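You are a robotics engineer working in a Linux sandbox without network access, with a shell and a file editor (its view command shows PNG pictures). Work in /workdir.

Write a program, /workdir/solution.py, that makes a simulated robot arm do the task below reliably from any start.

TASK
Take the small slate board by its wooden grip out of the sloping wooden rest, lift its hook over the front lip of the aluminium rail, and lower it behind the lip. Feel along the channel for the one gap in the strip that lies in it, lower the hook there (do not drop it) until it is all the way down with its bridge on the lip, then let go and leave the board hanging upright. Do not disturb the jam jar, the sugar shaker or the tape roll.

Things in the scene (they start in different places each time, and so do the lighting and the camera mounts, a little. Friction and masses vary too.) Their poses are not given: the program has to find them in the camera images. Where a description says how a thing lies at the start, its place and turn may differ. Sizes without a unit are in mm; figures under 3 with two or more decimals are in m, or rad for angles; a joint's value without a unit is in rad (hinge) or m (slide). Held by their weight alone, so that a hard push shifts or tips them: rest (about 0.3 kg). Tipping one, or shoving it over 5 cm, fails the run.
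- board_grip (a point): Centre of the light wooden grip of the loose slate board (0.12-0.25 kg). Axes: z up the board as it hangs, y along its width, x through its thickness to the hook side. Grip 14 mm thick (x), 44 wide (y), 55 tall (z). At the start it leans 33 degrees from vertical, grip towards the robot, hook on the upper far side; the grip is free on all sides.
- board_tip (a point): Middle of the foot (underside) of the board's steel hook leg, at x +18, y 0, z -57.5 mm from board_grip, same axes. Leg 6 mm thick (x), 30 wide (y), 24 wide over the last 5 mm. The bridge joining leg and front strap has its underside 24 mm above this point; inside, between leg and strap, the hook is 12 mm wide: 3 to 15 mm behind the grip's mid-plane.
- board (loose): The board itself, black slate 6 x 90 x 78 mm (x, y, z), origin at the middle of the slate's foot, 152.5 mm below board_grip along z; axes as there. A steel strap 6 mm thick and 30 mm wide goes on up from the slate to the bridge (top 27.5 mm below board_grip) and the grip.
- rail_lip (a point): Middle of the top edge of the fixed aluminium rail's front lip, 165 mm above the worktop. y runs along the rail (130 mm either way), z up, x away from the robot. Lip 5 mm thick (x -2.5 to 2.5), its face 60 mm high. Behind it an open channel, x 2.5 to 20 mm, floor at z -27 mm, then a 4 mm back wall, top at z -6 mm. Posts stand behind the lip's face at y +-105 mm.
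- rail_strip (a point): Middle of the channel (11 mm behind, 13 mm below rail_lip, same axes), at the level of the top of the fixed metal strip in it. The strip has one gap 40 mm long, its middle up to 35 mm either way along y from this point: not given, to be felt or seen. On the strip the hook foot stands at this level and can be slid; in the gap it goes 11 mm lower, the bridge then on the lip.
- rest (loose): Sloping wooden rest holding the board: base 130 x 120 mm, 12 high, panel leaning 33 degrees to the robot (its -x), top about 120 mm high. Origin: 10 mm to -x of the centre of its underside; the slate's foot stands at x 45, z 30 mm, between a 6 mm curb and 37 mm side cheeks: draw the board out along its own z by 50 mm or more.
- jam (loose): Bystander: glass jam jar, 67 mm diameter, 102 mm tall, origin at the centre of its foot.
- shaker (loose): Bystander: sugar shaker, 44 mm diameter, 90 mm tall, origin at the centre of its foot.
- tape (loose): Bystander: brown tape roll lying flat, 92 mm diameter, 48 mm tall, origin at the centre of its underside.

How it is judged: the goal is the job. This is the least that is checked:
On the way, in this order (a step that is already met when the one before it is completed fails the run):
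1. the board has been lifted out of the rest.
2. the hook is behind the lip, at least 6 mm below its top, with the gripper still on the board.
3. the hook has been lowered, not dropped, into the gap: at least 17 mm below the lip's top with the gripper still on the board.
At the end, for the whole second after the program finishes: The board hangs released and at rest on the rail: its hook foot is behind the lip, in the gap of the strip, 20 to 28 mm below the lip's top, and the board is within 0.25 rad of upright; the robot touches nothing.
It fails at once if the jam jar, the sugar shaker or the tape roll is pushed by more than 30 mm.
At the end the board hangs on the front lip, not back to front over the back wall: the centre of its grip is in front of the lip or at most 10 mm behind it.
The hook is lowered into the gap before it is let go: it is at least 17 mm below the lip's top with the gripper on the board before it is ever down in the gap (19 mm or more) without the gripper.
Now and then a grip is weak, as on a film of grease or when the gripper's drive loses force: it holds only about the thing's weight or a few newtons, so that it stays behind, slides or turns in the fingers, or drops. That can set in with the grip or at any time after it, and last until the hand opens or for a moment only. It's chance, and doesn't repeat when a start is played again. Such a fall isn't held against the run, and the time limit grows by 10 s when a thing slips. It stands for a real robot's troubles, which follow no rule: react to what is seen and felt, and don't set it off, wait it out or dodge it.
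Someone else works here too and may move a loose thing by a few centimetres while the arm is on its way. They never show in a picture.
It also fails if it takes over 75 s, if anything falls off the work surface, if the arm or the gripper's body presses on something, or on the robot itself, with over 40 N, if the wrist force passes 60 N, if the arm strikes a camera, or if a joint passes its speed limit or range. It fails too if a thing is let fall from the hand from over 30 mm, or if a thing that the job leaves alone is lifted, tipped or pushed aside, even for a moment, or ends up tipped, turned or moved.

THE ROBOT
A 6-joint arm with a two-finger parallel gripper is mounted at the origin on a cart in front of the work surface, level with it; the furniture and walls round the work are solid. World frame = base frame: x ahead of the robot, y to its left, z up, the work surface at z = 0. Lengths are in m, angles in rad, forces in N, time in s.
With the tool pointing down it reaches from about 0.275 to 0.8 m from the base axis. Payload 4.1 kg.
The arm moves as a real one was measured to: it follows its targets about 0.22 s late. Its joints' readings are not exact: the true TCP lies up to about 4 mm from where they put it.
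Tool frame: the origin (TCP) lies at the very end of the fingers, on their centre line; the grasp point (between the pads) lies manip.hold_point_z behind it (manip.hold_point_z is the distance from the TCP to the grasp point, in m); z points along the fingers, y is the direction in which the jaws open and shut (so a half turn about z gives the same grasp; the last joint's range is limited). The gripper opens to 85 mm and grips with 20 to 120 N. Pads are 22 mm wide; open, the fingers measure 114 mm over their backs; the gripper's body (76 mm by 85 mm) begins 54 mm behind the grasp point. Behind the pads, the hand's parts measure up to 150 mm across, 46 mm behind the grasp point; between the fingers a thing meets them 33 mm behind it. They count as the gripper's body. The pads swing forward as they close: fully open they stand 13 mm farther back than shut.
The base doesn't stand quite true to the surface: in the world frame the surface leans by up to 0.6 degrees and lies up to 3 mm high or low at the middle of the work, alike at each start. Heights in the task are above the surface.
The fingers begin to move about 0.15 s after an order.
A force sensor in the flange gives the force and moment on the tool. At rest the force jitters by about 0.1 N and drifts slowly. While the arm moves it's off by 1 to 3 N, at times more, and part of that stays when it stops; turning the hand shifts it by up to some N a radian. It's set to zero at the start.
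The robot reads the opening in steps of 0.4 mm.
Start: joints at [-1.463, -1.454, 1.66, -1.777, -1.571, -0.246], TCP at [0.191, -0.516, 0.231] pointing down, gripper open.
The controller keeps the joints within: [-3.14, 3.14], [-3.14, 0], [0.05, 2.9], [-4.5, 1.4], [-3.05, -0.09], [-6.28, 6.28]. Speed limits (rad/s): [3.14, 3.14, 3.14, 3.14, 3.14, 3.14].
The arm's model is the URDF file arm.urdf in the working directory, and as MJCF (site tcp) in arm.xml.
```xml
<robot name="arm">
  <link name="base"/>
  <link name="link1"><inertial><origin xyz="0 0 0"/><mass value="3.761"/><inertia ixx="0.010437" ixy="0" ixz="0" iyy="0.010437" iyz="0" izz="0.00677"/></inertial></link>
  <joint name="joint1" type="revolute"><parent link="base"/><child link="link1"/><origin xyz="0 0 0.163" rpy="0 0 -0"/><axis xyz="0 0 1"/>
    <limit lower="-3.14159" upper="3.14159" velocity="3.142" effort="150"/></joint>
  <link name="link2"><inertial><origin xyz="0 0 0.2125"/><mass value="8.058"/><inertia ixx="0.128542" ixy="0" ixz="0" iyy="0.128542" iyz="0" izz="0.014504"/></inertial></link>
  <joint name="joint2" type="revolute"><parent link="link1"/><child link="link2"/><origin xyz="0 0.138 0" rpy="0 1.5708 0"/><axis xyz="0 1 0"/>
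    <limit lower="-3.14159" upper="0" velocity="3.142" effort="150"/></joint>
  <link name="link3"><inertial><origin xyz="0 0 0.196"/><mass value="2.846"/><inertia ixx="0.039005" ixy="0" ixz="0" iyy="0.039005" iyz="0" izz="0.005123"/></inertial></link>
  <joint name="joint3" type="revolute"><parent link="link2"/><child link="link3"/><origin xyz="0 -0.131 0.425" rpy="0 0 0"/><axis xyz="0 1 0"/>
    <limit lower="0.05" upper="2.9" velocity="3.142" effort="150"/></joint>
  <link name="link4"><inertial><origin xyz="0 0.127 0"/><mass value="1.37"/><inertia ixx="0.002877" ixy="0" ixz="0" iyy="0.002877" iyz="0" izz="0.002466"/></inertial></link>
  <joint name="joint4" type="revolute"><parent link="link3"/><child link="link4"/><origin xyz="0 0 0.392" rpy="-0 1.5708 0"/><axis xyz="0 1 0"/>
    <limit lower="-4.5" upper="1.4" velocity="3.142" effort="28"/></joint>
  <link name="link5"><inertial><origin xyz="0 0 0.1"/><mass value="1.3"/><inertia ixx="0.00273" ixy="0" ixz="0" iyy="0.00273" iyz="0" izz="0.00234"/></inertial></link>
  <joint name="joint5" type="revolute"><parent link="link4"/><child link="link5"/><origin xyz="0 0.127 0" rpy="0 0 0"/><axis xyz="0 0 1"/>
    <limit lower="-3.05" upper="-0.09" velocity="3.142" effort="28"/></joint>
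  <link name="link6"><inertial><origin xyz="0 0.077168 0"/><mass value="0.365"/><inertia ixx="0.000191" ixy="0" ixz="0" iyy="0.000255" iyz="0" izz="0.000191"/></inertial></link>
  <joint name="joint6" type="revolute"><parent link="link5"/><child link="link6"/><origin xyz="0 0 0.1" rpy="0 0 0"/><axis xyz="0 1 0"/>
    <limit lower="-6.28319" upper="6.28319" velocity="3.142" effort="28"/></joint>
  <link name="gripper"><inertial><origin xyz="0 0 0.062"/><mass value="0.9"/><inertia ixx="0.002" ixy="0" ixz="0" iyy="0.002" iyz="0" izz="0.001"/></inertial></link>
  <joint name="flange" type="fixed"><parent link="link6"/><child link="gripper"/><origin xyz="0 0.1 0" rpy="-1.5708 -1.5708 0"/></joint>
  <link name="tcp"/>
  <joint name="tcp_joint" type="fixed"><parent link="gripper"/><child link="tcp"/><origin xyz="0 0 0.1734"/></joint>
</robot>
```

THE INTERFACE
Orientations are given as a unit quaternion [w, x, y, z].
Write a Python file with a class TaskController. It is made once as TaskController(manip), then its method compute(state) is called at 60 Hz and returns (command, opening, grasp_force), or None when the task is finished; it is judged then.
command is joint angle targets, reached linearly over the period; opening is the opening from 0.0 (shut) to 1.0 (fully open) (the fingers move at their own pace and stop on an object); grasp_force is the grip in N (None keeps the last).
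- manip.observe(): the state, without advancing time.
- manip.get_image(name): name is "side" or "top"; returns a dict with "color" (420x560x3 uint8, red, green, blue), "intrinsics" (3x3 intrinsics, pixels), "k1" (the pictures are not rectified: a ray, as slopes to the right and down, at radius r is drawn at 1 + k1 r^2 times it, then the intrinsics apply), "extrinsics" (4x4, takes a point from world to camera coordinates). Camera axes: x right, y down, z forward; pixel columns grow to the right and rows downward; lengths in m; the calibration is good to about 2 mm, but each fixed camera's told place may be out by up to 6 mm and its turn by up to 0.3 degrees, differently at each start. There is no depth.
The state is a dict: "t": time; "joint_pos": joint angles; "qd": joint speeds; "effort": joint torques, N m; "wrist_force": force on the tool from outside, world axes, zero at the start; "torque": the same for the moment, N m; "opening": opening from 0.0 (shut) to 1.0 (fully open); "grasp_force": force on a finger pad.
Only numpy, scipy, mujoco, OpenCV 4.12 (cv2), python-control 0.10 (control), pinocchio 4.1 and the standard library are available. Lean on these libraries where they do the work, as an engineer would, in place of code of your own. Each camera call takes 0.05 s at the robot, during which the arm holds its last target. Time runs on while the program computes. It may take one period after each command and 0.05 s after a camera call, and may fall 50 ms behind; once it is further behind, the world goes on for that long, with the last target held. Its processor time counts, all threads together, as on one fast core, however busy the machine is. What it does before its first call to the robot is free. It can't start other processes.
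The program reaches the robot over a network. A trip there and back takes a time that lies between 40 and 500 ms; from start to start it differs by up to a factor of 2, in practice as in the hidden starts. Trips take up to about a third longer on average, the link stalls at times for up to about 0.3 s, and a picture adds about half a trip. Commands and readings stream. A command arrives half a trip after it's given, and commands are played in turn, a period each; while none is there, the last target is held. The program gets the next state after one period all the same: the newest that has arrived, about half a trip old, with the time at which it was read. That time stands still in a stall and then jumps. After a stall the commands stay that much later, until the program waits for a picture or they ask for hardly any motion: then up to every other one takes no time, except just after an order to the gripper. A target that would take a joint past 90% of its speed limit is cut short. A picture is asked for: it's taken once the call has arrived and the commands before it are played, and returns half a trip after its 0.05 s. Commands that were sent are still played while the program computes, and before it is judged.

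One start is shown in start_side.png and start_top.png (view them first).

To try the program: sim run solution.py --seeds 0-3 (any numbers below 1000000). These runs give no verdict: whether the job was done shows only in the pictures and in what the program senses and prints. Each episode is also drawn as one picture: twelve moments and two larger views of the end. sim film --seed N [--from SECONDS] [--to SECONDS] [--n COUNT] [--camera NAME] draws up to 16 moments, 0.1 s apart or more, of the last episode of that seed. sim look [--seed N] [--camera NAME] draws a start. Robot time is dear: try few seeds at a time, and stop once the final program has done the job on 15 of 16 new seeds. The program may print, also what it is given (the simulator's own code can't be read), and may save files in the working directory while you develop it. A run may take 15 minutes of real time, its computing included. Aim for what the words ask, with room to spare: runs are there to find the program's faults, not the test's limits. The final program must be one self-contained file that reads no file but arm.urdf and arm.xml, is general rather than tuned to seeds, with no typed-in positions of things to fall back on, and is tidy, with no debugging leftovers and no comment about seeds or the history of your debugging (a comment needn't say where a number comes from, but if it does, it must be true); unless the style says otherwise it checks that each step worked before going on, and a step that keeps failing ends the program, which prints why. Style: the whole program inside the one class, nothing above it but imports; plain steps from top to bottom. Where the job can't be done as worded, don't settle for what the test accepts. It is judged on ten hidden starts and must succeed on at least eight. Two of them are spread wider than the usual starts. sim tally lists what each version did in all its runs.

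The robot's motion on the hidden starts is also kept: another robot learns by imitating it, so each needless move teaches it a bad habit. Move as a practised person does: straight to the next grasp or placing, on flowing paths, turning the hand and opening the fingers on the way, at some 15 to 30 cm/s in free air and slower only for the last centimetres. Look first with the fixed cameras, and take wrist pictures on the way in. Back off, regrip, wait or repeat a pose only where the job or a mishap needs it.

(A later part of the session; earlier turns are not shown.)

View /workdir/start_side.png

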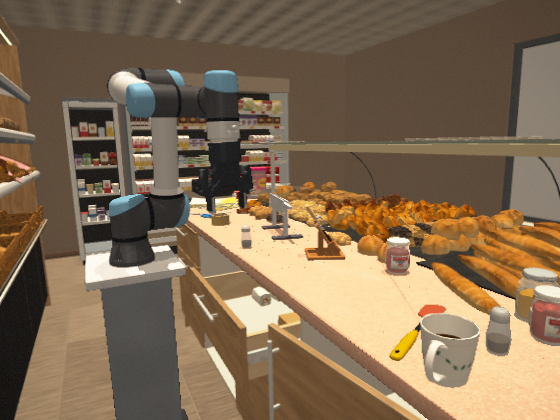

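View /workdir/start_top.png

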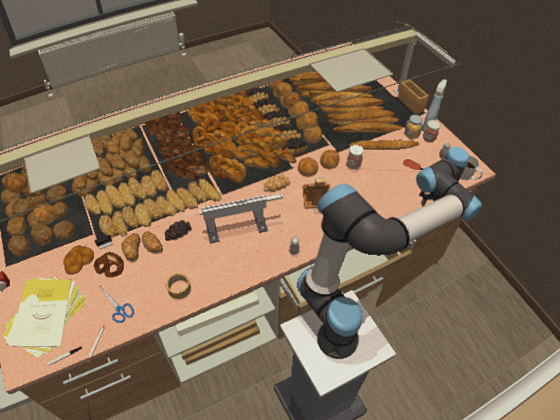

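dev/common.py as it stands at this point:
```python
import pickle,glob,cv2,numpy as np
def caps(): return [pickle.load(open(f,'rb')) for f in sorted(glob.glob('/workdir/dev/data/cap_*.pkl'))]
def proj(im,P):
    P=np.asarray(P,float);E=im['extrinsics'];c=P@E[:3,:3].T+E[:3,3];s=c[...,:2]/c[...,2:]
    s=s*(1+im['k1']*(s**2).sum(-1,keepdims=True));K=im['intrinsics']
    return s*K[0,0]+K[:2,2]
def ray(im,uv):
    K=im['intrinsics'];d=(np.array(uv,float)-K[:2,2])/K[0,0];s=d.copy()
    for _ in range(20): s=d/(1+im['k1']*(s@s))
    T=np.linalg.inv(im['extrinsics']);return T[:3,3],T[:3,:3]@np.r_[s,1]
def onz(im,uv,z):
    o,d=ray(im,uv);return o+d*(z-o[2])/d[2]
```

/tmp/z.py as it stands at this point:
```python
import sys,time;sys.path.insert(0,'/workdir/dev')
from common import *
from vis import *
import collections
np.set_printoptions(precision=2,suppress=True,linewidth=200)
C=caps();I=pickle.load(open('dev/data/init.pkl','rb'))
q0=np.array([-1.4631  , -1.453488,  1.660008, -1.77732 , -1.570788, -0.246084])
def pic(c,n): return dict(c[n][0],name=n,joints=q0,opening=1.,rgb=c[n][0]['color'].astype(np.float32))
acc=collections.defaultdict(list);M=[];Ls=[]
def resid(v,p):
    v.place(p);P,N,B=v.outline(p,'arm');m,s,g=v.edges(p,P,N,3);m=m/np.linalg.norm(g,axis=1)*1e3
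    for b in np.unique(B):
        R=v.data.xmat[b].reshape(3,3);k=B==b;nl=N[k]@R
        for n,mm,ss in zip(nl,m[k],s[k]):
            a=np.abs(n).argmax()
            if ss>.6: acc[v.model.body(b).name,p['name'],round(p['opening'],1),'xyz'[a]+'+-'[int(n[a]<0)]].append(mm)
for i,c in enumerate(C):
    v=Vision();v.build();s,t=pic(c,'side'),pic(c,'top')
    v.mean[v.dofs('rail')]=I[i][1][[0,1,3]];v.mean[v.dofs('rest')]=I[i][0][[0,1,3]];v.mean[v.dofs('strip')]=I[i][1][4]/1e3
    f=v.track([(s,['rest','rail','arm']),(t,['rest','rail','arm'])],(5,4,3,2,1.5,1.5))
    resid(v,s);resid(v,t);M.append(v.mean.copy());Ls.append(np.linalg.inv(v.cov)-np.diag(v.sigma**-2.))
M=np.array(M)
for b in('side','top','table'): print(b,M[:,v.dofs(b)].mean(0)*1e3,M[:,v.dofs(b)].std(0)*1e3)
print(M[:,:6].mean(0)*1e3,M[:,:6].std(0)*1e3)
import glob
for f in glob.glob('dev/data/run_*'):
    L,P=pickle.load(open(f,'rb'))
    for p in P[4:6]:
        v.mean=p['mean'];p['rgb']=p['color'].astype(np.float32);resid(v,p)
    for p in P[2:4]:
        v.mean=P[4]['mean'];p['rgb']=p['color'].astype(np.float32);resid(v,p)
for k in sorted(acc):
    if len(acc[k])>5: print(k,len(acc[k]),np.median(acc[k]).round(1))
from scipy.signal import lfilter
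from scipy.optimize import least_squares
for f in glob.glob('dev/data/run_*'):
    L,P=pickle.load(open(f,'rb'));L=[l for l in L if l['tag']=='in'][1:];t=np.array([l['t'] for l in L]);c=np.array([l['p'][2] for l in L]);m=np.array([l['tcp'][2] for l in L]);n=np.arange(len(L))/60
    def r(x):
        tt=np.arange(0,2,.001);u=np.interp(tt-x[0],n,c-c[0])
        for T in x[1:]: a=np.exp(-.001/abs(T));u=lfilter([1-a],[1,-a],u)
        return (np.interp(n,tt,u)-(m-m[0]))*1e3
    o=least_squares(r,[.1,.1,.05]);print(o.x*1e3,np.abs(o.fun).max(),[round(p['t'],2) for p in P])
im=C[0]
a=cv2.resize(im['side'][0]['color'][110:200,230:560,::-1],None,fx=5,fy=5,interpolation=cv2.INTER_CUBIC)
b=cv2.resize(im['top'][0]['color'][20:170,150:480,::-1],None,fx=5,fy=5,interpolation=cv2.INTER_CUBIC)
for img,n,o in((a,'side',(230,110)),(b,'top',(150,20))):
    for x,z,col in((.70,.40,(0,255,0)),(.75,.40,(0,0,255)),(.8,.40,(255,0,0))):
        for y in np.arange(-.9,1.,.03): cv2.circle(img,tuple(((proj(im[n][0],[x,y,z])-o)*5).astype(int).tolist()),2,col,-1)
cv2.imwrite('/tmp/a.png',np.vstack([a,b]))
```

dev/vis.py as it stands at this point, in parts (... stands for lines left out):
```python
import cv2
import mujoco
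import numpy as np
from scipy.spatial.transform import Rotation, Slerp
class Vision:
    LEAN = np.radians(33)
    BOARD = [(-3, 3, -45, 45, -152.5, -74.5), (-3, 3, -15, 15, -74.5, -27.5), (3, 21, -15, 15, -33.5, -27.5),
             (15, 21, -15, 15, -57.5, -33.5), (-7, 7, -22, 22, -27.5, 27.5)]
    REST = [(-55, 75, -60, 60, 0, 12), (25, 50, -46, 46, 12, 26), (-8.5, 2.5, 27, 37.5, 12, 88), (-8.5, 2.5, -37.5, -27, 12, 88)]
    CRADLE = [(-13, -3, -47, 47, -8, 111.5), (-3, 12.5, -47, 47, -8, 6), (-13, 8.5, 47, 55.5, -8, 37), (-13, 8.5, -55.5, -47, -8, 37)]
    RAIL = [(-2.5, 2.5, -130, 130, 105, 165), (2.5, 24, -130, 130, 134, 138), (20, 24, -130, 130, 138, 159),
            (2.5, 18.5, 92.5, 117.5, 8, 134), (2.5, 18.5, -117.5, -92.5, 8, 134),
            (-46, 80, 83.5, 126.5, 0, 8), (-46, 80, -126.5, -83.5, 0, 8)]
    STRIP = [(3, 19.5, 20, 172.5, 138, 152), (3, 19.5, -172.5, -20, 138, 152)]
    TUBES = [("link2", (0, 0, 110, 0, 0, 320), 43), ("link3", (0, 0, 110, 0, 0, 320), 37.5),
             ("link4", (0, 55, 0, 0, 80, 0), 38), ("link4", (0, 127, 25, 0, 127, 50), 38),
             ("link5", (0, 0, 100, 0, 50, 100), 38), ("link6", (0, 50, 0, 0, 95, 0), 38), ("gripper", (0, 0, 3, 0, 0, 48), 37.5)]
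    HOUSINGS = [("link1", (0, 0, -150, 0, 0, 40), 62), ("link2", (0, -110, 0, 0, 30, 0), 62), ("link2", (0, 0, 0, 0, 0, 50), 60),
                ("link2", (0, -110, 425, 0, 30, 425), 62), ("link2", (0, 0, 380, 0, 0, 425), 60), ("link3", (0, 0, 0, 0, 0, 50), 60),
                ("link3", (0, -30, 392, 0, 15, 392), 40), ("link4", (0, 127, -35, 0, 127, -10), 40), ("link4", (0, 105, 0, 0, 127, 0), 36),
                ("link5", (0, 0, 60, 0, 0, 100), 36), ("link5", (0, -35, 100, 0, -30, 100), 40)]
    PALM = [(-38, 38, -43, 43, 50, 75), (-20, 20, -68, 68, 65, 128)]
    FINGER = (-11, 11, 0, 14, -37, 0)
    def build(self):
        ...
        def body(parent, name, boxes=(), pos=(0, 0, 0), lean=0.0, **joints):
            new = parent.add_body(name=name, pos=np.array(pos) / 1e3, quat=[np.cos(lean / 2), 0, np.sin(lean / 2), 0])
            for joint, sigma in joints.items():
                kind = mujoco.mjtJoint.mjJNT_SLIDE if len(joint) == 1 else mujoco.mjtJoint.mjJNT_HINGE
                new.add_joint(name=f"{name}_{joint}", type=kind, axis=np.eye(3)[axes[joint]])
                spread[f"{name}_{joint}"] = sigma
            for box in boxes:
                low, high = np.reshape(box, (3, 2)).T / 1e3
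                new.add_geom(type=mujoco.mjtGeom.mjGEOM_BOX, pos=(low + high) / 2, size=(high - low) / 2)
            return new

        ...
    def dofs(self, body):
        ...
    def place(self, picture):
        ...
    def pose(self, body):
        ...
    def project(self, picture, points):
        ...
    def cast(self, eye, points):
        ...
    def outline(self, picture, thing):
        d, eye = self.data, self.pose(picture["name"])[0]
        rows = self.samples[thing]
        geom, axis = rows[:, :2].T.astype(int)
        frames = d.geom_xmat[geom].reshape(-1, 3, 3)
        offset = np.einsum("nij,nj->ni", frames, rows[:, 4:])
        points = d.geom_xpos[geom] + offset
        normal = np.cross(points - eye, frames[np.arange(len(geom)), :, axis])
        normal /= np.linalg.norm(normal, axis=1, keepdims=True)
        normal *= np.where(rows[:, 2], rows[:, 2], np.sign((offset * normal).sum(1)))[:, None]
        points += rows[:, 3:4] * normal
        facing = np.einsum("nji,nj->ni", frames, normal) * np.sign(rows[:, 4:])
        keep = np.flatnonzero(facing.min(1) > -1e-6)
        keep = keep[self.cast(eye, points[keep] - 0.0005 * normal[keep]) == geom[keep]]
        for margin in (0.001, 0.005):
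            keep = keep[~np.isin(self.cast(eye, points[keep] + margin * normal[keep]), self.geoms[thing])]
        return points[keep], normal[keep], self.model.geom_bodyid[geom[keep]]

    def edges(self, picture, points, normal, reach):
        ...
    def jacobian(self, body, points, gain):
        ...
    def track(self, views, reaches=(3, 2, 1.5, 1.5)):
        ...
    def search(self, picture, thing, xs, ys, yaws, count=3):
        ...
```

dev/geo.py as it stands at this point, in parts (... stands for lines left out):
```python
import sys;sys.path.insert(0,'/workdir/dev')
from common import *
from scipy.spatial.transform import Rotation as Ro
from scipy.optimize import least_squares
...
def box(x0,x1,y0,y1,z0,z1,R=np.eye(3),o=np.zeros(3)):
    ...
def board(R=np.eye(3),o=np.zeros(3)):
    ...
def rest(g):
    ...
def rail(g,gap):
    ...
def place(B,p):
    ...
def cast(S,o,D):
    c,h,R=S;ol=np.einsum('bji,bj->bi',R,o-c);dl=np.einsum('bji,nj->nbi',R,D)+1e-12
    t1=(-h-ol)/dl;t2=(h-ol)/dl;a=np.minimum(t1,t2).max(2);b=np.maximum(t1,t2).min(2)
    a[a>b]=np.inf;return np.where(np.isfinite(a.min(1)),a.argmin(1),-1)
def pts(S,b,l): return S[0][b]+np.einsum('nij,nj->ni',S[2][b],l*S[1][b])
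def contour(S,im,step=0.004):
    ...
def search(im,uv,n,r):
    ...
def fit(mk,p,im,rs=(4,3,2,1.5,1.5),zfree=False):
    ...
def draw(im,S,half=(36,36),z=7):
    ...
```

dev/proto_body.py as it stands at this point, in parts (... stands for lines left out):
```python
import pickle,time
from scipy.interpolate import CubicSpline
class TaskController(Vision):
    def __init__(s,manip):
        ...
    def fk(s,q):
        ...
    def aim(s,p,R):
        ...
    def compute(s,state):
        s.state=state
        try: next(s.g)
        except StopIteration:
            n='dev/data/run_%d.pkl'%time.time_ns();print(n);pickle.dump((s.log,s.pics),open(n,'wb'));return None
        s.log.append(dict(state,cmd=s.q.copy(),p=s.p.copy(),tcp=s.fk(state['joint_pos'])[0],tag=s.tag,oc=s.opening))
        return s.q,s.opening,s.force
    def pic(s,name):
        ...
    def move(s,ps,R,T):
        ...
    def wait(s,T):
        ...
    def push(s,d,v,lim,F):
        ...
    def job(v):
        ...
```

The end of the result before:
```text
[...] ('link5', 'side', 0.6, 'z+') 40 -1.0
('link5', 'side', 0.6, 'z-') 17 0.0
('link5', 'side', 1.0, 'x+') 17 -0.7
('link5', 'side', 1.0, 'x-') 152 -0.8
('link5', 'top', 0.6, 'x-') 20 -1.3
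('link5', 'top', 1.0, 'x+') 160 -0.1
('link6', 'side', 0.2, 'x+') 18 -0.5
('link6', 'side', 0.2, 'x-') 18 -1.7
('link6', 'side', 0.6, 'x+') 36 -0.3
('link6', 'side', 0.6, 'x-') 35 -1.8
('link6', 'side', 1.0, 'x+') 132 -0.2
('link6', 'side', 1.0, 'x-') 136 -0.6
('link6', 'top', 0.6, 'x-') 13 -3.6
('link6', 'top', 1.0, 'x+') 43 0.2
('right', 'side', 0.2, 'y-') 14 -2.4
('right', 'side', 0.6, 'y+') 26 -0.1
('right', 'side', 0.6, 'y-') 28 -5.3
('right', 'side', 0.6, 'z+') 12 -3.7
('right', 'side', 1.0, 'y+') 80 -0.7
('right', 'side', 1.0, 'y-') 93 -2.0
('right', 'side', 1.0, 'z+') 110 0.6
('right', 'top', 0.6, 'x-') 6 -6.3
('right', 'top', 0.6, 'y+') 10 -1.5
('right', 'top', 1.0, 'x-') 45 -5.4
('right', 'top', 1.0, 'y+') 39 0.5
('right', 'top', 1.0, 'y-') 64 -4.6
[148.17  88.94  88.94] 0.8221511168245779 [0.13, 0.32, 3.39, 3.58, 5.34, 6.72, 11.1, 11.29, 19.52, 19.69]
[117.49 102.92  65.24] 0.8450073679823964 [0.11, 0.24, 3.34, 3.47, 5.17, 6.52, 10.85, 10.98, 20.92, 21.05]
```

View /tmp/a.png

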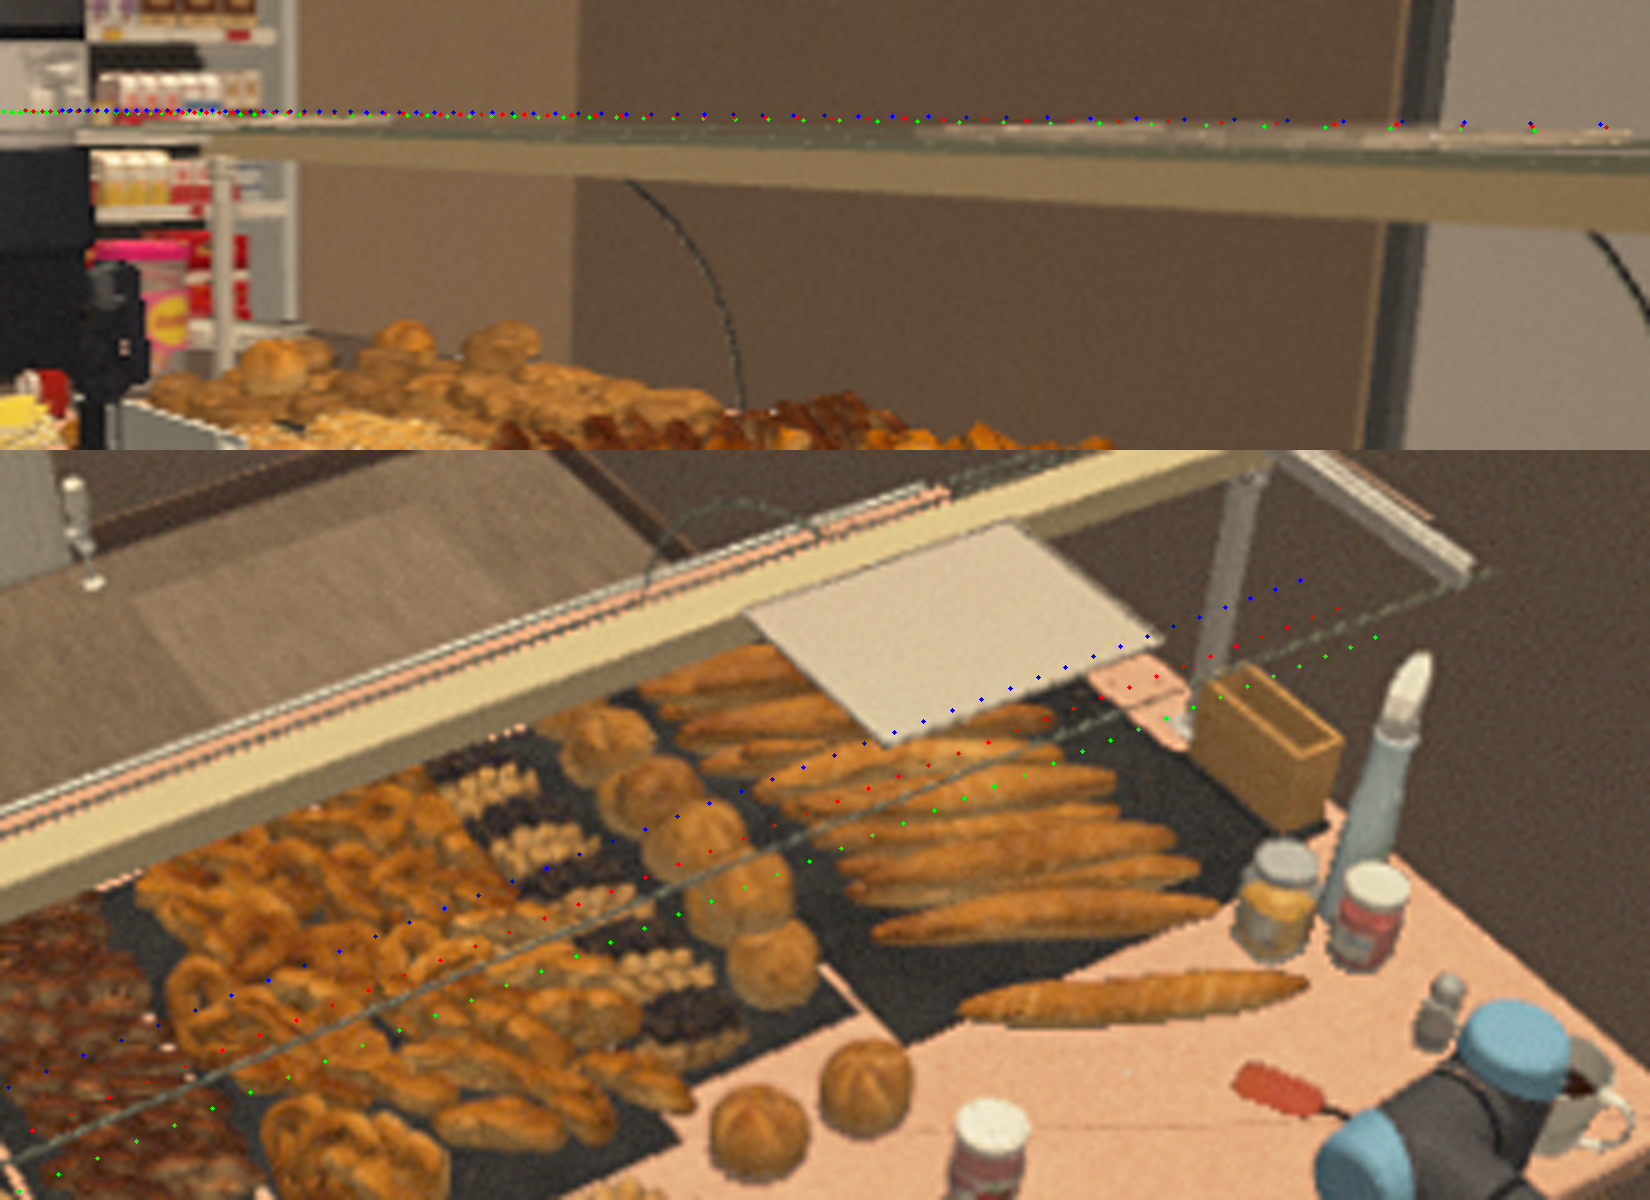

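```bash
cd /workdir; cat > /tmp/z.py <<'E'
import sys,time;sys.path.insert(0,'/workdir/dev')
from common import *
from vis import *
import glob,collections
v=Vision();v.build();m,d=v.model,v.data
L,P=pickle.load(open(sorted(glob.glob('dev/data/run_*'))[0],'rb'))
for p in P[2:4]+P[6:8]:
    v.mean=p['mean'];v.place(p);eye=v.pose(p['name'])[0]
    pts=np.repeat(d.geom_xpos,60,0)+np.random.randn(m.ngeom*60,3)*.02
    t=time.time();a=v.cast(eye,pts);t1=time.time();g=np.zeros(1,np.int32);b=[]
    for x in pts: mujoco.mj_ray(m,d,eye,x-eye,None,True,-1,g);b.append(g[0])
    b=np.array(b);print(len(pts),t1-t,time.time()-t1,(a!=b).sum(),collections.Counter(m.body(m.geom_bodyid[x]).name for x in b[a!=b]))
E
python3 /tmp/z.py; python3 -c "
import pinocchio as pin,numpy as np
print(pin.SE3(np.eye(3),np.ones(3)).act(np.ones(3)), pin.rpy.rpyToMatrix(0,0,1), pin.log3(np.eye(3)))
import mujoco;print(mujoco.mj_multiRay.__doc__, mujoco.mj_geomDistance.__doc__)"
```

```text
2640 0.0015921592712402344 0.011234045028686523 43 Counter({'gripper': 42, 'rest': 1})
2640 0.001783609390258789 0.012312650680541992 4 Counter({'gripper': 4})
2640 0.0015444755554199219 0.011851072311401367 65 Counter({'gripper': 65})
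2640 0.0018763542175292969 0.012126922607421875 0 Counter()
[2. 2. 2.] [[ 0.54030231 -0.84147098  0.        ]
 [ 0.84147098  0.54030231  0.        ]
 [ 0.          0.          1.        ]] [0. 0. 0.]
mj_multiRay(m: mujoco._structs.MjModel, d: mujoco._structs.MjData, pnt: typing.Annotated[numpy.typing.NDArray[numpy.float64], "[3, 1]"], vec: typing.Annotated[numpy.typing.NDArray[numpy.float64], "[m, 1]"], geomgroup: typing.Annotated[numpy.typing.NDArray[numpy.uint8], "[6, 1]"] | None, flg_static: bool, bodyexclude: typing.SupportsInt | typing.SupportsIndex, geomid: typing.Annotated[numpy.typing.NDArray[numpy.int32], "[m, 1]", "flags.writeable"], dist: typing.Annotated[numpy.typing.NDArray[numpy.float64], "[m, 1]", "flags.writeable"], normal: typing.Annotated[numpy.typing.NDArray[numpy.float64], "[m, 1]", "flags.writeable"] | None, nray: typing.SupportsInt | typing.SupportsIndex, cutoff: typing.SupportsFloat | typing.SupportsIndex) -> None

Intersect multiple rays emanating from a single point, compute normals if given. Similar semantics to mj_ray, but vec, normal and dist are arrays. Geoms further than cutoff are ignored.
 mj_geomDistance(m: mujoco._structs.MjModel, d: mujoco._structs.MjData, geom1: typing.SupportsInt | typing.SupportsIndex, geom2: typing.SupportsInt | typing.SupportsIndex, distmax: typing.SupportsFloat | typing.SupportsIndex, fromto: typing.Annotated[numpy.typing.NDArray[numpy.float64], "[m, n]", "flags.writeable", "flags.c_contiguous"] | None) -> float

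Return smallest signed distance between two geoms and optionally segment from geom1 to geom2.
```

```bash
cd /workdir; cat > solution.py <<'E'
import cv2
import mujoco
import numpy as np
import pinocchio as pin
from scipy.interpolate import BSpline
from scipy.ndimage import uniform_filter1d


class TaskController:
    """Takes the slate board out of its rest and hangs it in the gap of the rail."""

    class Mishap(Exception):
        """A step did not work; the job starts again from wherever the board is."""

    DT = 1 / 60
    LEAN = np.radians(33)
    LIP_HEIGHT = 0.165
    TIP = np.array([0.018, 0.0, -0.0575])
    FOOT = np.array([0.0, 0.0, -0.1525])
    SEATED = 0.024
    TIP_X = 0.0095

    BOARD = [(-3, 3, -45, 45, -152.5, -74.5), (-3, 3, -15, 15, -74.5, -27.5), (3, 21, -15, 15, -33.5, -27.5),
             (15, 21, -15, 15, -57.5, -33.5), (-7, 7, -22, 22, -27.5, 27.5)]
    REST = [(-55, 75, -60, 60, 0, 12), (25, 50, -46, 46, 12, 26),
            (-8.5, 2.5, 27, 37.5, 12, 88), (-8.5, 2.5, -37.5, -27, 12, 88)]
    CRADLE = [(-13, -3, -47, 47, -8, 111.5), (-3, 12.5, -47, 47, -8, 0),
              (-13, 8.5, 47, 55.5, -8, 37), (-13, 8.5, -55.5, -47, -8, 37)]
    RAIL = [(-2.5, 2.5, -130, 130, 105, 165), (2.5, 24, -130, 130, 134, 138), (20, 24, -130, 130, 138, 159),
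            (2.5, 18.5, 92.5, 117.5, 8, 134), (2.5, 18.5, -117.5, -92.5, 8, 134),
            (-46, 80, 83.5, 126.5, 0, 8), (-46, 80, -126.5, -83.5, 0, 8)]
    STRIP = [(3, 19.5, 20, 172.5, 138, 152), (3, 19.5, -172.5, -20, 138, 152)]
    PALM = [(-38, 38, -43, 43, 50, 80), (-20, 20, -68, 68, 65, 128)]
    FINGER = [(-11, 11, -7, 7, -45, 0)]
    TUBES = [("link2", (0, 0, 110, 0, 0, 320), 42.5), ("link3", (0, 0, 110, 0, 0, 320), 37.3),
             ("link4", (0, 55, 0, 0, 80, 0), 37.5), ("link5", (0, 0, 100, 0, 50, 100), 37.5),
             ("link6", (0, 50, 0, 0, 95, 0), 37.5), ("gripper", (0, 0, 3, 0, 0, 40), 37.5)]
    HOUSINGS = [("link1", (0, 0, -150, 0, 0, 40), 62), ("link2", (0, -110, 0, 0, 30, 0), 62),
                ("link2", (0, 0, 0, 0, 0, 50), 60), ("link2", (0, -110, 425, 0, 30, 425), 62),
                ("link2", (0, 0, 380, 0, 0, 425), 60), ("link3", (0, 0, 0, 0, 0, 50), 60),
                ("link3", (0, -30, 392, 0, 15, 392), 42), ("link4", (0, 127, -35, 0, 127, 50), 41),
                ("link4", (0, 105, 0, 0, 127, 0), 36), ("link5", (0, -35, 100, 0, -25, 100), 41)]

    def __init__(self, manip):
        self.manip = manip
        self.build_scene()
        self.state = manip.observe()
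        self.target = np.array(self.state["joint_pos"])
        self.opening, self.force = 1.0, 60.0
        self.holding = False
        self.steps = self.job()

    def compute(self, state):
        self.state = state
        try:
            next(self.steps)
        except StopIteration:
            return None
        return self.target, self.opening, self.force

    # ---- The job

    def job(self):
        try:
            self.survey()
            yield from self.take_from_rest()
            yield from self.carry_to_rail()
            yield from self.lower_into_gap()
            yield from self.let_go()
            print("The board hangs in the gap.")
        except self.Mishap as mishap:
            print(mishap)

    def survey(self):
        side, top = self.picture("side"), self.picture("top")
        self.show("resting")
        self.search([top], "rail", rail_x=np.arange(0.36, 0.70, 0.006), rail_y=np.arange(-0.05, 0.45, 0.008),
                    rail_yaw=np.arange(-0.6, 0.61, 0.06))
        self.search([side], "rest", rest_x=np.arange(0.36, 0.74, 0.005), rest_y=np.arange(-0.5, 0.05, 0.01),
                    rest_yaw=np.arange(-1.1, 0.7, 0.12))
        self.track([side, top], ["arm", "rail", "rest"], (5, 4, 3))
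        self.search([top], "strip", strip_y=np.arange(-0.04, 0.04, 0.001))
        fit = self.track([side, top], ["arm", "rail", "strip", "rest", "resting"], (2, 1.5, 1.5))
        for thing in ("rail", "rest"):
            if fit[thing] < 0.4:
                raise self.Mishap(f"the {thing} is not to be seen")

    def take_from_rest(self):
        board = self.pose("resting")
        grasps = [self.frame((0, 0, -0.016), (np.pi, 0, turn)) for turn in (np.pi / 2, -np.pi / 2)]
        grasp = min(grasps, key=lambda g: np.linalg.norm(pin.log3(self.hand().rotation.T @ (board * g).rotation)))

        def above(height):
            return self.pose("resting") * self.frame((0.001, 0, height)) * grasp

        self.opening = 0.6
        yield from self.glide([(above(0.15), 0.3), (above(0.08), 0.2)])
        pictures = [self.picture("top"), self.picture("side")]
        self.doubt(rest_x=0.02, rest_y=0.02, rest_yaw=0.1)
        x, y, yaw = self.mean[self.dofs("rest_x", "rest_y", "rest_yaw")]
        self.search(pictures, "rest", rest_x=x + np.arange(-0.07, 0.07, 0.005), rest_y=y + np.arange(-0.07, 0.07, 0.005),
                    rest_yaw=yaw + np.arange(-0.36, 0.37, 0.12))
        self.track(pictures, ["arm", "rest", "resting"], (3, 2, 1.5))
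        yield from self.glide([(above(0.06), 0.15), (above(0.02), 0.12), (above(0), 0.08)])
        self.opening = 0.0
        yield from self.fingers_still()
        self.hold(self.hand().inverse() * self.pose("resting"))

    def hold(self, board_in_hand):
        if not 0.010 < self.state["opening"] * 0.085 < 0.018:
            raise self.Mishap("the fingers missed the grip")
        self.holding = True
        self.mount("held", self.frame((0, 0, 0.1734)) * board_in_hand)
        self.reset(held_x=0.0005, held_y=0.004, held_z=0.006, held_roll=0.05)
        self.mean[self.dofs("held_x")] = 0.001
        self.show("held")

    def carry_to_rail(self):
        board = self.board()
        foot = self.frame(self.FOOT)
        drawn = board * self.frame((0.004, 0, 0.075)) * foot
        end = self.hooked(x=-0.015, depth=-0.012) * foot
        risen = pin.SE3(drawn.rotation, drawn.translation + board.rotation[:, 2] * 0.03)
        risen.translation[2] = 0.2
        over = self.hooked(x=-0.03, y=-0.05, depth=-0.13) * foot
        yield from self.glide([(board * self.frame((0, 0, 0.015)) * foot, 0.08), (drawn, 0.15), (risen, 0.28), (over, 0.28),
                               (self.hooked(x=-0.02, depth=-0.04) * foot, 0.15), (end, 0.1)], self.in_hand() * foot)

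    def lower_into_gap(self):
        pictures = [self.picture("top"), self.picture("side")]
        self.track(pictures, ["arm", "rail", "held"], (3, 2, 1.5))
        yield from self.glide([(self.hooked(x=self.TIP_X, depth=-0.012), 0.06), (self.hooked(x=self.TIP_X, depth=-0.006), 0.03)], self.in_hand())
        touched = yield from self.press(self.hooked(x=self.TIP_X, depth=self.SEATED + 0.005) * self.in_hand().inverse())
        print("touched", touched, self.hook() * 1e3)

    def let_go(self):
        self.holding = False
        self.opening = 0.45
        yield from self.fingers_still()
        yield from self.glide([(self.hand() * self.frame((0, 0, -0.075)), 0.2)])
        yield from self.wait(0.4)

    # ---- Where things are

    @staticmethod
    def frame(position=(0, 0, 0), rpy=(0, 0, 0)):
        return pin.SE3(pin.rpy.rpyToMatrix(*map(float, rpy)), np.array(position, float))

    def hand(self, joints=None):
        self.pose_scene(self.target if joints is None else joints)
        site = self.data.site("tcp")
        return pin.SE3(site.xmat.reshape(3, 3), site.xpos)

    def pose(self, name):
        mujoco.mj_kinematics(self.model, self.data)
        body = self.data.body(name)
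        return pin.SE3(body.xmat.reshape(3, 3), body.xpos)

    def in_hand(self):
        return self.hand().inverse() * self.pose("held")

    def board(self):
        return self.hand() * self.in_hand()

    def gap(self):
        return self.pose("strip") * self.frame((0, 0, self.LIP_HEIGHT))

    def hooked(self, x, depth, y=0.0):
        return self.gap() * self.frame(np.array([x, y, -depth]) - self.TIP)

    def hook(self):
        board = self.hand(self.state["joint_pos"]) * self.pose("held")
        return self.gap().actInv(board.act(self.TIP)) * [1, 1, -1]

    # ---- Motion

    def solve(self, goal, joints, rounds=3):
        jacobian = np.zeros((6, self.model.nv))
        for _ in range(rounds):
            hand = self.hand(joints)
            mujoco.mj_jacSite(self.model, self.data, jacobian[:3], jacobian[3:], 0)
            error = np.r_[goal.translation - hand.translation, pin.log3(goal.rotation @ hand.rotation.T)]
            joints = joints + np.clip(np.linalg.solve(jacobian[:, :6], error), -0.3, 0.3)
        return joints

    def tick(self):
        yield
        if self.holding and self.state["opening"] * 0.085 < 0.009:
            self.holding = False
            raise self.Mishap("the board slipped out of the fingers")

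    def wait(self, seconds):
        for _ in range(round(seconds / self.DT)):
            yield from self.tick()

    def fingers_still(self):
        start, recent = self.state["opening"], []
        for _ in range(120):
            yield from self.tick()
            recent = recent[-3:] + [(self.state["t"], self.state["opening"])]
            (then, before), (now, opening) = recent[0], recent[-1]
            if abs(opening - start) > 0.03 and now - then > 0.04 and abs(opening - before) < 0.006:
                return

    def glide(self, waypoints, tool=None):
        tool = tool or pin.SE3.Identity()
        start = self.hand() * tool
        rows = [[*start.translation, 0, 0, 0, waypoints[0][1]]]
        rows += [[*pose.translation, *pin.log3(pose.rotation @ start.rotation.T), speed] for pose, speed in waypoints]
        degree = min(2, len(waypoints))
        knots = np.r_[np.zeros(degree), np.linspace(0, 1, len(rows) - degree + 1), np.ones(degree)]
        spline, u = BSpline(knots, np.array(rows), degree), np.linspace(0, 1, 200)
        path = spline(u)
        steps = np.diff(path[:, :6], axis=0) * [1, 1, 1, 0.15, 0.15, 0.15]
        length = np.linalg.norm(steps, axis=1) + 1e-9
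        bend = np.linalg.norm(np.diff(steps / length[:, None], axis=0), axis=1) / length[1:]
        speed = np.r_[0, np.minimum(path[1:-1, 6], np.sqrt(0.7 / (bend + 1e-6))), 0]
        for i in range(1, len(u)):
            speed[i] = min(speed[i], np.sqrt(speed[i - 1] ** 2 + 2 * 0.7 * length[i - 1]))
        for i in range(len(u) - 2, -1, -1):
            speed[i] = min(speed[i], np.sqrt(speed[i + 1] ** 2 + 2 * 0.7 * length[i]))
        times = np.r_[0, np.cumsum(2 * length / (speed[1:] + speed[:-1]))]
        ticks = np.arange(-3 * self.DT, times[-1] + 4 * self.DT, self.DT)
        for row in uniform_filter1d(spline(np.interp(ticks, times, u)), 7, axis=0, mode="nearest")[1:]:
            self.target = self.solve(pin.SE3(pin.exp3(row[3:6]) @ start.rotation, row[:3]) * tool.inverse(), self.target)
            yield from self.tick()

    def press(self, goal, speed=0.014):
        start = self.hand()
        length = np.linalg.norm(goal.translation - start.translation)
        direction = (goal.translation - start.translation) / length
        sent, loads, pressed = 0.0, [], 0
        for _ in range(round((2 * length / speed + 2) / self.DT)):
            reached = (self.hand(self.state["joint_pos"]).translation - start.translation) @ direction
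            load = -self.state["wrist_force"] @ direction
            if not pressed:
                loads.append(load)
                free = np.median(loads[-40:])
            if load - free > 3 and not pressed:
                sent, pressed = reached + 0.0002, 1
            elif pressed:
                pressed += 1
                if pressed > 15:
                    if load - free > 2:
                        return True
                    pressed = 0
            elif reached > length - 0.001:
                return False
            else:
                sent = max(sent, min(sent + speed * self.DT, reached + 0.0045, length))
            self.target = self.solve(pin.SE3(goal.rotation, start.translation + sent * direction), self.target)
            yield from self.tick()
        return True

    # ---- The scene model

    def build_scene(self):
        spec = mujoco.MjSpec.from_file("arm.xml")
        spec.compiler.boundmass = spec.compiler.boundinertia = 1e-3
        spread = {f"joint{i}": 0.002 for i in range(1, 7)}
        axes = dict(x=0, y=1, z=2, roll=0, pitch=1, yaw=2)
        owners = {}

        def shape(parent, thing, **geometry):
            name = f"shape{len(owners)}"
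            owners[name] = thing
            parent.add_body().add_geom(name=name, **geometry)

        def body(parent, name, boxes=(), thing=None, at=(0, 0, 0), lean=0.0, **joints):
            new = parent.add_body(name=name, pos=np.array(at) / 1e3, quat=[np.cos(lean / 2), 0, -np.sin(lean / 2), 0])
            for joint, sigma in joints.items():
                kind = mujoco.mjtJoint.mjJNT_SLIDE if len(joint) == 1 else mujoco.mjtJoint.mjJNT_HINGE
                new.add_joint(name=f"{name}_{joint}", type=kind, axis=np.eye(3)[axes[joint]])
                spread[f"{name}_{joint}"] = sigma
            for box in boxes:
                low, high = np.reshape(box, (3, 2)).T / 1e3
                shape(new, thing or name, type=mujoco.mjtGeom.mjGEOM_BOX, pos=(low + high) / 2, size=(high - low) / 2)
            return new

        world, gripper = spec.worldbody, spec.body("gripper")
        for camera in ("side", "top"):
            body(world, camera, x=0.003, y=0.003, z=0.003, roll=0.0025, pitch=0.0025, yaw=0.0025)
        table = body(world, "table", at=(500, 0, 0), z=0.0015, roll=0.004, pitch=0.004)
        rail = body(table, "rail", self.RAIL, at=(-500, 0, 0), x=0.03, y=0.03, yaw=0.1)
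        body(rail, "strip", self.STRIP, y=0.02)
        rest = body(table, "rest", self.REST, at=(-500, 0, 0), x=0.03, y=0.03, yaw=0.1)
        cradle = body(rest, "cradle", self.CRADLE, "rest", at=(45, 0, 30), lean=self.LEAN)
        body(cradle, "resting", self.BOARD, at=(0, 0, 152.5), y=0.001)
        body(gripper, "held", self.BOARD, x=0.001, y=0.001, z=0.001, roll=0.01)
        body(gripper, "palm", self.PALM, "housing")
        for finger in ("left", "right"):
            body(gripper, finger, self.FINGER, "housing")
        for thing, kind, parts in (("arm", mujoco.mjtGeom.mjGEOM_CYLINDER, self.TUBES),
                                   ("housing", mujoco.mjtGeom.mjGEOM_CAPSULE, self.HOUSINGS)):
            for link, ends, radius in parts:
                shape(spec.body(link), thing, type=kind, fromto=np.array(ends) / 1e3, size=[radius / 1e3, 0, 0])

        self.model = model = spec.compile()
        self.data = mujoco.MjData(model)
        self.mean = np.zeros(model.nq)
        self.cov = np.diag([spread[model.joint(j).name] ** 2 for j in range(model.nq)])
        self.owner = np.array([owners[model.geom(g).name] for g in range(model.ngeom)] + ["nothing"])
        self.samples = {thing: self.edge_samples(thing) for thing in set(owners.values()) - {"housing"}}

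    def edge_samples(self, thing):
        rows = []
        for geom in np.flatnonzero(self.owner == thing):
            size = self.model.geom_size[geom]
            if thing == "arm":
                rows += [[geom, 2, side * size[0], 0, 0, along]
                         for along in np.arange(0.002 - size[1], size[1], 0.005) for side in (-1, 1)]
                continue
            for axis in range(3):
                count = max(1, round(size[axis] / 0.002))
                rows += [[geom, axis, 0, *np.roll([along, a, b], axis) * size]
                         for along in (2 * np.arange(count) + 1) / count - 1 for a in (-1, 1) for b in (-1, 1)]
        return np.array(rows)

    def dofs(self, *names):
        return [self.model.joint(name).id for name in names]

    def doubt(self, **sigmas):
        dofs = self.dofs(*sigmas)
        self.cov[dofs, dofs] += np.square(list(sigmas.values()))

    def reset(self, **sigmas):
        dofs = self.dofs(*sigmas)
        self.mean[dofs] = self.cov[dofs, :] = self.cov[:, dofs] = 0
        self.doubt(**sigmas)

    def mount(self, name, pose):
        body = self.model.body(name)
        body.pos[:] = pose.translation
        mujoco.mju_mat2Quat(body.quat, pose.rotation.ravel())

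    def show(self, board):
        self.model.geom_group[:] = np.isin(self.owner[:-1], list({"resting", "held"} - {board}))

    def pose_scene(self, joints):
        self.data.qpos[:] = self.mean
        self.data.qpos[:6] += joints
        mujoco.mj_kinematics(self.model, self.data)
        mujoco.mj_comPos(self.model, self.data)

    # ---- Vision

    def picture(self, camera):
        picture = dict(self.manip.get_image(camera), camera=camera)
        self.state = self.manip.observe()
        picture.update(state=self.state, rgb=picture["color"].astype(np.float32))
        return picture

    def stage(self, picture):
        opening = picture["state"]["opening"]
        for finger, side in (("left", 1), ("right", -1)):
            self.model.body(finger).pos[:] = 0, side * (0.0425 * opening + 0.007), 0.1734 - 0.013 * opening ** 2
        self.mount(picture["camera"], pin.SE3(np.linalg.inv(picture["extrinsics"])))
        self.pose_scene(picture["state"]["joint_pos"])
        return self.pose(picture["camera"])

    @staticmethod
    def pixels(picture, x, y, z):
        (fx, _, cx), (_, fy, cy) = picture["intrinsics"][:2].tolist()
        x, y = x / z, y / z
        scale = 1 + float(picture["k1"]) * (x * x + y * y)
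        return np.float32(fx * scale * x + cx), np.float32(fy * scale * y + cy)

    def project(self, picture, camera, points):
        return np.stack(self.pixels(picture, *((points - camera.translation) @ camera.rotation).T), axis=1)

    def cast(self, eye, points):
        hits, distances = np.zeros(len(points), np.int32), np.zeros(len(points))
        shown = np.array([1, 0, 0, 0, 0, 0], np.uint8)
        mujoco.mj_multiRay(self.model, self.data, eye, (points - eye).ravel(), shown, True, -1, hits, distances, None,
                           len(points), 10.0)
        return hits

    def outline(self, eye, thing):
        rows = self.samples[thing]
        geom, axis = rows[:, :2].T.astype(int)
        radius, local = rows[:, 2:3], rows[:, 3:]
        frames = self.data.geom_xmat[geom].reshape(-1, 3, 3)
        offset = np.einsum("nij,nj->ni", frames, local)
        points = self.data.geom_xpos[geom] + offset
        normal = np.cross(points - eye, frames[np.arange(len(geom)), :, axis])
        normal /= np.linalg.norm(normal, axis=1, keepdims=True)
        normal *= np.sign(radius if thing == "arm" else (offset * normal).sum(1, keepdims=True))
        points += np.abs(radius) * normal
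        keep = np.flatnonzero((np.einsum("nji,nj->ni", frames, normal) * np.sign(local)).min(1) > -1e-6)
        keep = keep[self.cast(eye, points[keep] - 0.0005 * normal[keep]) == geom[keep]]
        for margin in (0.001, 0.005):
            behind = self.owner[self.cast(eye, points[keep] + margin * normal[keep])]
            keep = keep[(behind == "nothing") | (thing == "held") & np.isin(behind, ["rail", "strip"])]
        return points[keep], normal[keep], self.model.body_weldid[self.model.geom_bodyid[geom[keep]]]

    def search(self, pictures, thing, **grids):
        slides = {self.dofs(name)[0]: values for name, values in grids.items() if name[-2] == "_"}
        turns = [(self.dofs(name), value) for name, values in grids.items() if name[-2] != "_" for value in values]
        places = np.stack(np.meshgrid(*slides.values()), axis=-1).reshape(-1, len(slides))
        slides, middle = list(slides), places.mean(0)
        self.mean[slides] = middle
        groups = self.model.geom_group.copy()
        self.model.geom_group[:] = ~np.isin(self.owner[:-1], [thing, "rail" if thing == "strip" else thing])
        fields = [self.edge_field(picture) for picture in pictures]
        best = -np.inf, None
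        for hinge, angle in turns or [([], 0.0)]:
            self.mean[hinge] = angle
            score = np.zeros(len(places))
            for picture, field in zip(pictures, fields):
                camera = self.stage(picture)
                points, normal, _ = self.outline(camera.translation, thing)
                points, normal = points[::len(points) // 60 + 1], normal[::len(points) // 60 + 1]
                across = self.project(picture, camera, points + 0.005 * normal) - self.project(picture, camera, points)
                doubled = 2 * np.arctan2(across[:, 1], across[:, 0])
                shifts = np.float32((places - middle) @ self.data.xaxis[slides] @ camera.rotation)
                local = np.float32((points - camera.translation) @ camera.rotation)
                seen = cv2.remap(field, *self.pixels(picture, *(shifts.T[:, :, None] + local.T[:, None])), cv2.INTER_LINEAR)
                score += seen.reshape(len(places), -1) @ np.c_[np.cos(doubled), np.sin(doubled)].ravel() / len(points)
            if score.max() > best[0]:
                best = score.max(), self.mean.copy()
                best[1][slides] = places[score.argmax()]
        self.mean, self.model.geom_group[:] = best[1], groups
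        return best[0] / len(pictures)

    @staticmethod
    def edge_field(picture):
        if "field" not in picture:
            gx, gy = (cv2.Sobel(picture["rgb"], cv2.CV_32F, *order, scale=0.25) for order in ((1, 0), (0, 1)))
            xx, yy, xy = (cv2.transform(product, np.ones((1, 3))) for product in (gx * gx, gy * gy, gx * gy))
            strength = xx + yy + 30 ** 2
            picture["field"] = cv2.GaussianBlur(cv2.merge([(xx - yy) / strength, 2 * xy / strength]), (0, 0), 0.7)
        return picture["field"]

    def nearest_edges(self, picture, camera, points, step, reach):
        start = self.project(picture, camera, points)
        across = self.project(picture, camera, points + step) - start
        shifts = np.arange(-reach - 0.75, reach + 0.8, 0.25, dtype=np.float32)
        profile = cv2.remap(picture["rgb"], start[:, None] + shifts[:, None] * across[:, None], None, cv2.INTER_LINEAR)
        contrast = np.linalg.norm(profile[:, 6:] - profile[:, :-6], axis=2) + 0.1
        shifts = shifts[3:-3]
        peak = shifts[(contrast * np.exp(-0.5 * (shifts / reach) ** 2)).argmax(1)]
        near = contrast ** 3 * np.exp(-0.5 * ((shifts - peak[:, None]) / 0.8) ** 2)
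        near /= near.sum(1, keepdims=True)
        return near @ shifts, np.minimum((near * contrast).sum(1) / 40, 1)

    def sensitivity(self, body, points, gain):
        linear, angular = np.zeros((2, 3, self.model.nv))
        mujoco.mj_jacBody(self.model, self.data, linear, angular, body)
        return gain @ linear + np.cross(points - self.data.xpos[body], gain) @ angular

    def track(self, pictures, things, reaches):
        prior, prior_information = self.mean.copy(), np.linalg.inv(self.cov)
        for reach in reaches:
            rows, fit = [np.zeros((0, self.model.nv + 2))], dict.fromkeys(things, 0.0)
            for picture in pictures:
                camera = self.stage(picture)
                for thing in things:
                    points, normal, bodies = self.outline(camera.translation, thing)
                    if len(points) < 8:
                        continue
                    pixel = np.linalg.norm(points - camera.translation, axis=1, keepdims=True) / picture["intrinsics"][0, 0]
                    miss, strength = self.nearest_edges(picture, camera, points, normal * pixel, reach)
                    gain = normal / pixel
                    jacobian = -self.sensitivity(self.model.body(picture["camera"]).id, points, gain)
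                    for body in np.unique(bodies):
                        jacobian[bodies == body] += self.sensitivity(body, points[bodies == body], gain[bodies == body])
                    rows.append(np.c_[miss, strength, jacobian])
                    fit[thing] = max(fit[thing], np.sum(strength * np.exp(-2 * miss ** 2)) / max(len(miss), 30))
            rows = np.vstack(rows)
            miss, strength, jacobian = rows[:, 0], rows[:, 1], rows[:, 2:]
            step = np.zeros(len(prior))
            for scale in np.geomspace(reach, max(0.7, reach / 4), 4):
                weighted = jacobian.T * (strength / 1.5 / (1 + ((miss - jacobian @ step) / scale) ** 2)) ** 2
                information = prior_information + weighted @ jacobian
                step = np.linalg.solve(information, weighted @ miss + prior_information @ (prior - self.mean))
            self.mean += step
        self.cov = np.linalg.inv(information)
        self.pose_scene(self.target)
        return fit
E
cat > dev/hook.py <<'E'

import pickle,time,sys
np.set_printoptions(precision=1,suppress=True,linewidth=200)
Base=TaskController
class Logged(Base):
    def __init__(s,manip):
        s.log=[];s.pics=[];s.tag='';super().__init__(manip)
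    def stack(s):
        g=s.steps;n=[]
        while g is not None and hasattr(g,'gi_code'): n.append(g.gi_code.co_name);g=g.gi_yieldfrom
        return '/'.join(x[:8] for x in n if x not in('job','tick'))
    def compute(s,state):
        r=super().compute(state)
        if r is None:
            s.picture('top');s.picture('side')
            n='dev/data/run_%d.pkl'%(time.time_ns()//1000%10**11);print(n);pickle.dump((s.log,s.pics),open(n,'wb'));return None
        s.tag=s.stack();tcp=s.hand(state['joint_pos']).translation.copy()
        s.log.append(dict(state,cmd=s.target.copy(),p=s.hand().translation.copy(),tcp=tcp,tag=s.tag,oc=s.opening))
        return r
    def picture(s,c):
        p=super().picture(c);p['rec']={k:v for k,v in p.items() if k!='rgb'};p['rec'].update(tag=s.tag,target=s.target.copy(),cov0=s.cov.copy(),mean0=s.mean.copy());s.snap(p);s.pics.append(p['rec']);return p
    def snap(s,p): p['rec'].update(mean=s.mean.copy(),pos=s.model.body_pos.copy(),quat=s.model.body_quat.copy(),group=s.model.geom_group.copy())
    def track(s,P,T,R):
        f=super().track(P,T,R)
        for p in P: s.snap(p)
        g=lambda *n:s.mean[s.dofs(*n)]*1e3
        if R[-1]<2: print('%.1f'%s.state['t'],' '.join('%s %.2f'%x for x in f.items()),'| rest',g('rest_x','rest_y','rest_yaw'),'rail',g('rail_x','rail_y','rail_yaw','strip_y'),'held',g('held_x','held_y','held_z','held_roll'))
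        return f
TaskController=Logged
E
cat > dev/touch.py <<'E'
class Touch(Logged):
    def lower_into_gap(s):
        pictures = [s.picture("top"), s.picture("side")]
        s.track(pictures, ["arm", "rail", "held"], (3, 2, 1.5))
        inv=s.in_hand().inverse()
        yield from s.glide([(s.hooked(x=s.TIP_X-.002, depth=-0.010), 0.06)], s.in_hand())
        yield from s.wait(.6)
        t0=s.state['torque'].copy();Y=s.gap().rotation[:,1]
        for k in range(300):
            s.target=s.solve(s.hooked(x=s.TIP_X-.002+k*.005/60,depth=-.01)*inv,s.target);yield
            if (s.state['torque']-t0)@Y>.15: break
        print('FACE err (want 12.5)',s.hook()*1e3)
        yield from s.glide([(s.hooked(x=s.TIP_X, depth=-0.006), 0.03)], s.in_hand())
        touched = yield from s.press(s.hooked(x=s.TIP_X, depth=s.SEATED + 0.005) * inv)
        print("DOWN", touched, s.hook() * 1e3)
        yield from s.glide([(s.hooked(x=s.TIP_X, depth=0.021), 0.03)], s.in_hand())
        yield from s.wait(.5)
        for sg in(1,-1):
            t0=s.state['torque'].copy();X=s.gap().rotation[:,0]
            for k in range(200):
                s.target=s.solve(s.hooked(x=s.TIP_X,y=sg*k*.005/60,depth=.021)*inv,s.target);yield
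                if -sg*(s.state['torque']-t0)@X>.15: break
            print('SIDE',s.hook()*1e3)
            yield from s.glide([(s.hooked(x=s.TIP_X, depth=0.021), 0.03)], s.in_hand());yield from s.wait(.5)
        yield from s.press(s.hooked(x=s.TIP_X, depth=s.SEATED + 0.005) * inv)
TaskController=Touch
E
cat solution.py dev/hook.py dev/touch.py > dev/t_touch.py; sim run dev/t_touch.py --seeds 2-5
```

```text
seed 2: ran (22.67 s, 0.28 s of it while the program computed)
  peaks (forces smoothed over 0.04 s; joint_speed as a share of its limit): {'wrist_N': 19.07, 'joint_speed': 0.27}
  printed:
    0.2 arm 0.80 rail 0.83 strip 0.80 rest 0.75 resting 0.69 | rest [ 549.9 -259.6   50.5] rail [ 514.8  280.2 -208.4   14.5] held [0. 0. 0. 0.]
    2.7 arm 0.68 rest 0.73 resting 0.68 | rest [ 551.1 -257.9   56.1] rail [ 514.9  280.5 -208.2   14.5] held [0. 0. 0. 0.]
    8.6 arm 0.68 rail 0.80 held 0.78 | rest [ 550.7 -257.4   56.6] rail [ 514.2  281.1 -207.    14.5] held [ 1.1  0.2  1.7 19.1]
    FACE err (want 12.5) [-298.8 -532.6  114.4]
    DOWN True [-301.1 -529.8  115.9]
    SIDE [-303.8 -527.9  114.5]
    SIDE [-293.9 -536.   114.5]
    The board hangs in the gap.
    dev/data/run_16558404126.pkl
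seed 3: ran (22.49 s, 0.4 s of it while the program computed)
  peaks (forces smoothed over 0.04 s; joint_speed as a share of its limit): {'wrist_N': 25.62, 'joint_speed': 0.38}
  printed:
    0.3 arm 0.80 rail 0.83 strip 0.81 rest 0.90 resting 0.77 | rest [ 460.8 -210.6  242.6] rail [527.4 190.2   9.6   6.1] held [0. 0. 0. 0.]
    2.8 arm 0.71 rest 0.74 resting 0.77 | rest [ 462.3 -209.1  232.2] rail [527.4 190.4   9.7   6.1] held [0. 0. 0. 0.]
    8.3 arm 0.80 rail 0.79 held 0.65 | rest [ 462.  -208.6  232.9] rail [527.1 191.   10.7   6.2] held [ 1.   0.5 -2.5 16.4]
    FACE err (want 12.5) [-205.  -541.3  109.7]
    DOWN True [-205.2 -540.1  111. ]
    SIDE [-210.4 -535.2  109.8]
    SIDE [-200.2 -545.6  109.9]
    The board hangs in the gap.
    dev/data/run_16554766590.pkl
seed 4: ran (23.37 s, 0.38 s of it while the program computed)
  peaks (forces smoothed over 0.04 s; joint_speed as a share of its limit): {'wrist_N': 19.49, 'joint_speed': 0.3}
  printed:
    0.3 arm 0.80 rail 0.84 strip 0.76 rest 0.83 resting 0.66 | rest [ 612.5 -206.8 -218.5] rail [521.2 220.6  -9.9  20.6] held [0. 0. 0. 0.]
    3.2 arm 0.79 rest 0.83 resting 0.59 | rest [ 612.1 -207.3 -223.9] rail [521.1 220.5  -9.9  20.6] held [0. 0. 0. 0.]
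    9.1 arm 0.71 rail 0.84 held 0.78 | rest [ 611.9 -206.8 -223.4] rail [520.8 221.1  -9.1  20.6] held [ 1.   1.3  0.3 11.8]
    FACE err (want 12.5) [-248.4 -535.6  115.8]
    DOWN True [-248.8 -534.3  117.3]
    SIDE [-254.3 -529.5  115.6]
    SIDE [-243.9 -539.7  115.9]
    The board hangs in the gap.
    dev/data/run_16555475270.pkl
seed 5: ran (33.05 s, 0.28 s of it while the program computed)
  peaks (forces smoothed over 0.04 s; joint_speed as a share of its limit): {'wrist_N': 3.91, 'joint_speed': 0.33}
  printed:
    0.2 arm 0.79 rail 0.58 strip 0.36 rest 0.79 resting 0.66 | rest [ 602.7 -218.4 -390.5] rail [ 438.8  297.8 -166.8   32.5] held [0. 0. 0. 0.]
    3.0 arm 0.78 rest 0.74 resting 0.76 | rest [ 602.6 -219.1 -386.4] rail [ 438.7  297.7 -166.9   32.4] held [0. 0. 0. 0.]
    9.1 arm 0.74 rail 0.49 held 0.74 | rest [ 602.5 -219.  -386.4] rail [ 438.9  297.8 -166.2   32.5] held [ 1.1  0.2  3.5 -0.5]
    FACE err (want 12.5) [-311.5 -476.   126.6]
    DOWN False [-336.7 -454.5  126.7]
    SIDE [-351.7 -441.9  126.7]
    SIDE [-321.6 -467.3  126.7]
    The board hangs in the gap.
    dev/data/run_16565300329.pkl
seed 2 drawn, picture: /workdir/pics/film_22_2.png
seed 3 drawn, picture: /workdir/pics/film_22_3.png
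seed 4 drawn, picture: /workdir/pics/film_22_4.png
seed 5 drawn, picture: /workdir/pics/film_22_5.png
4 run
```

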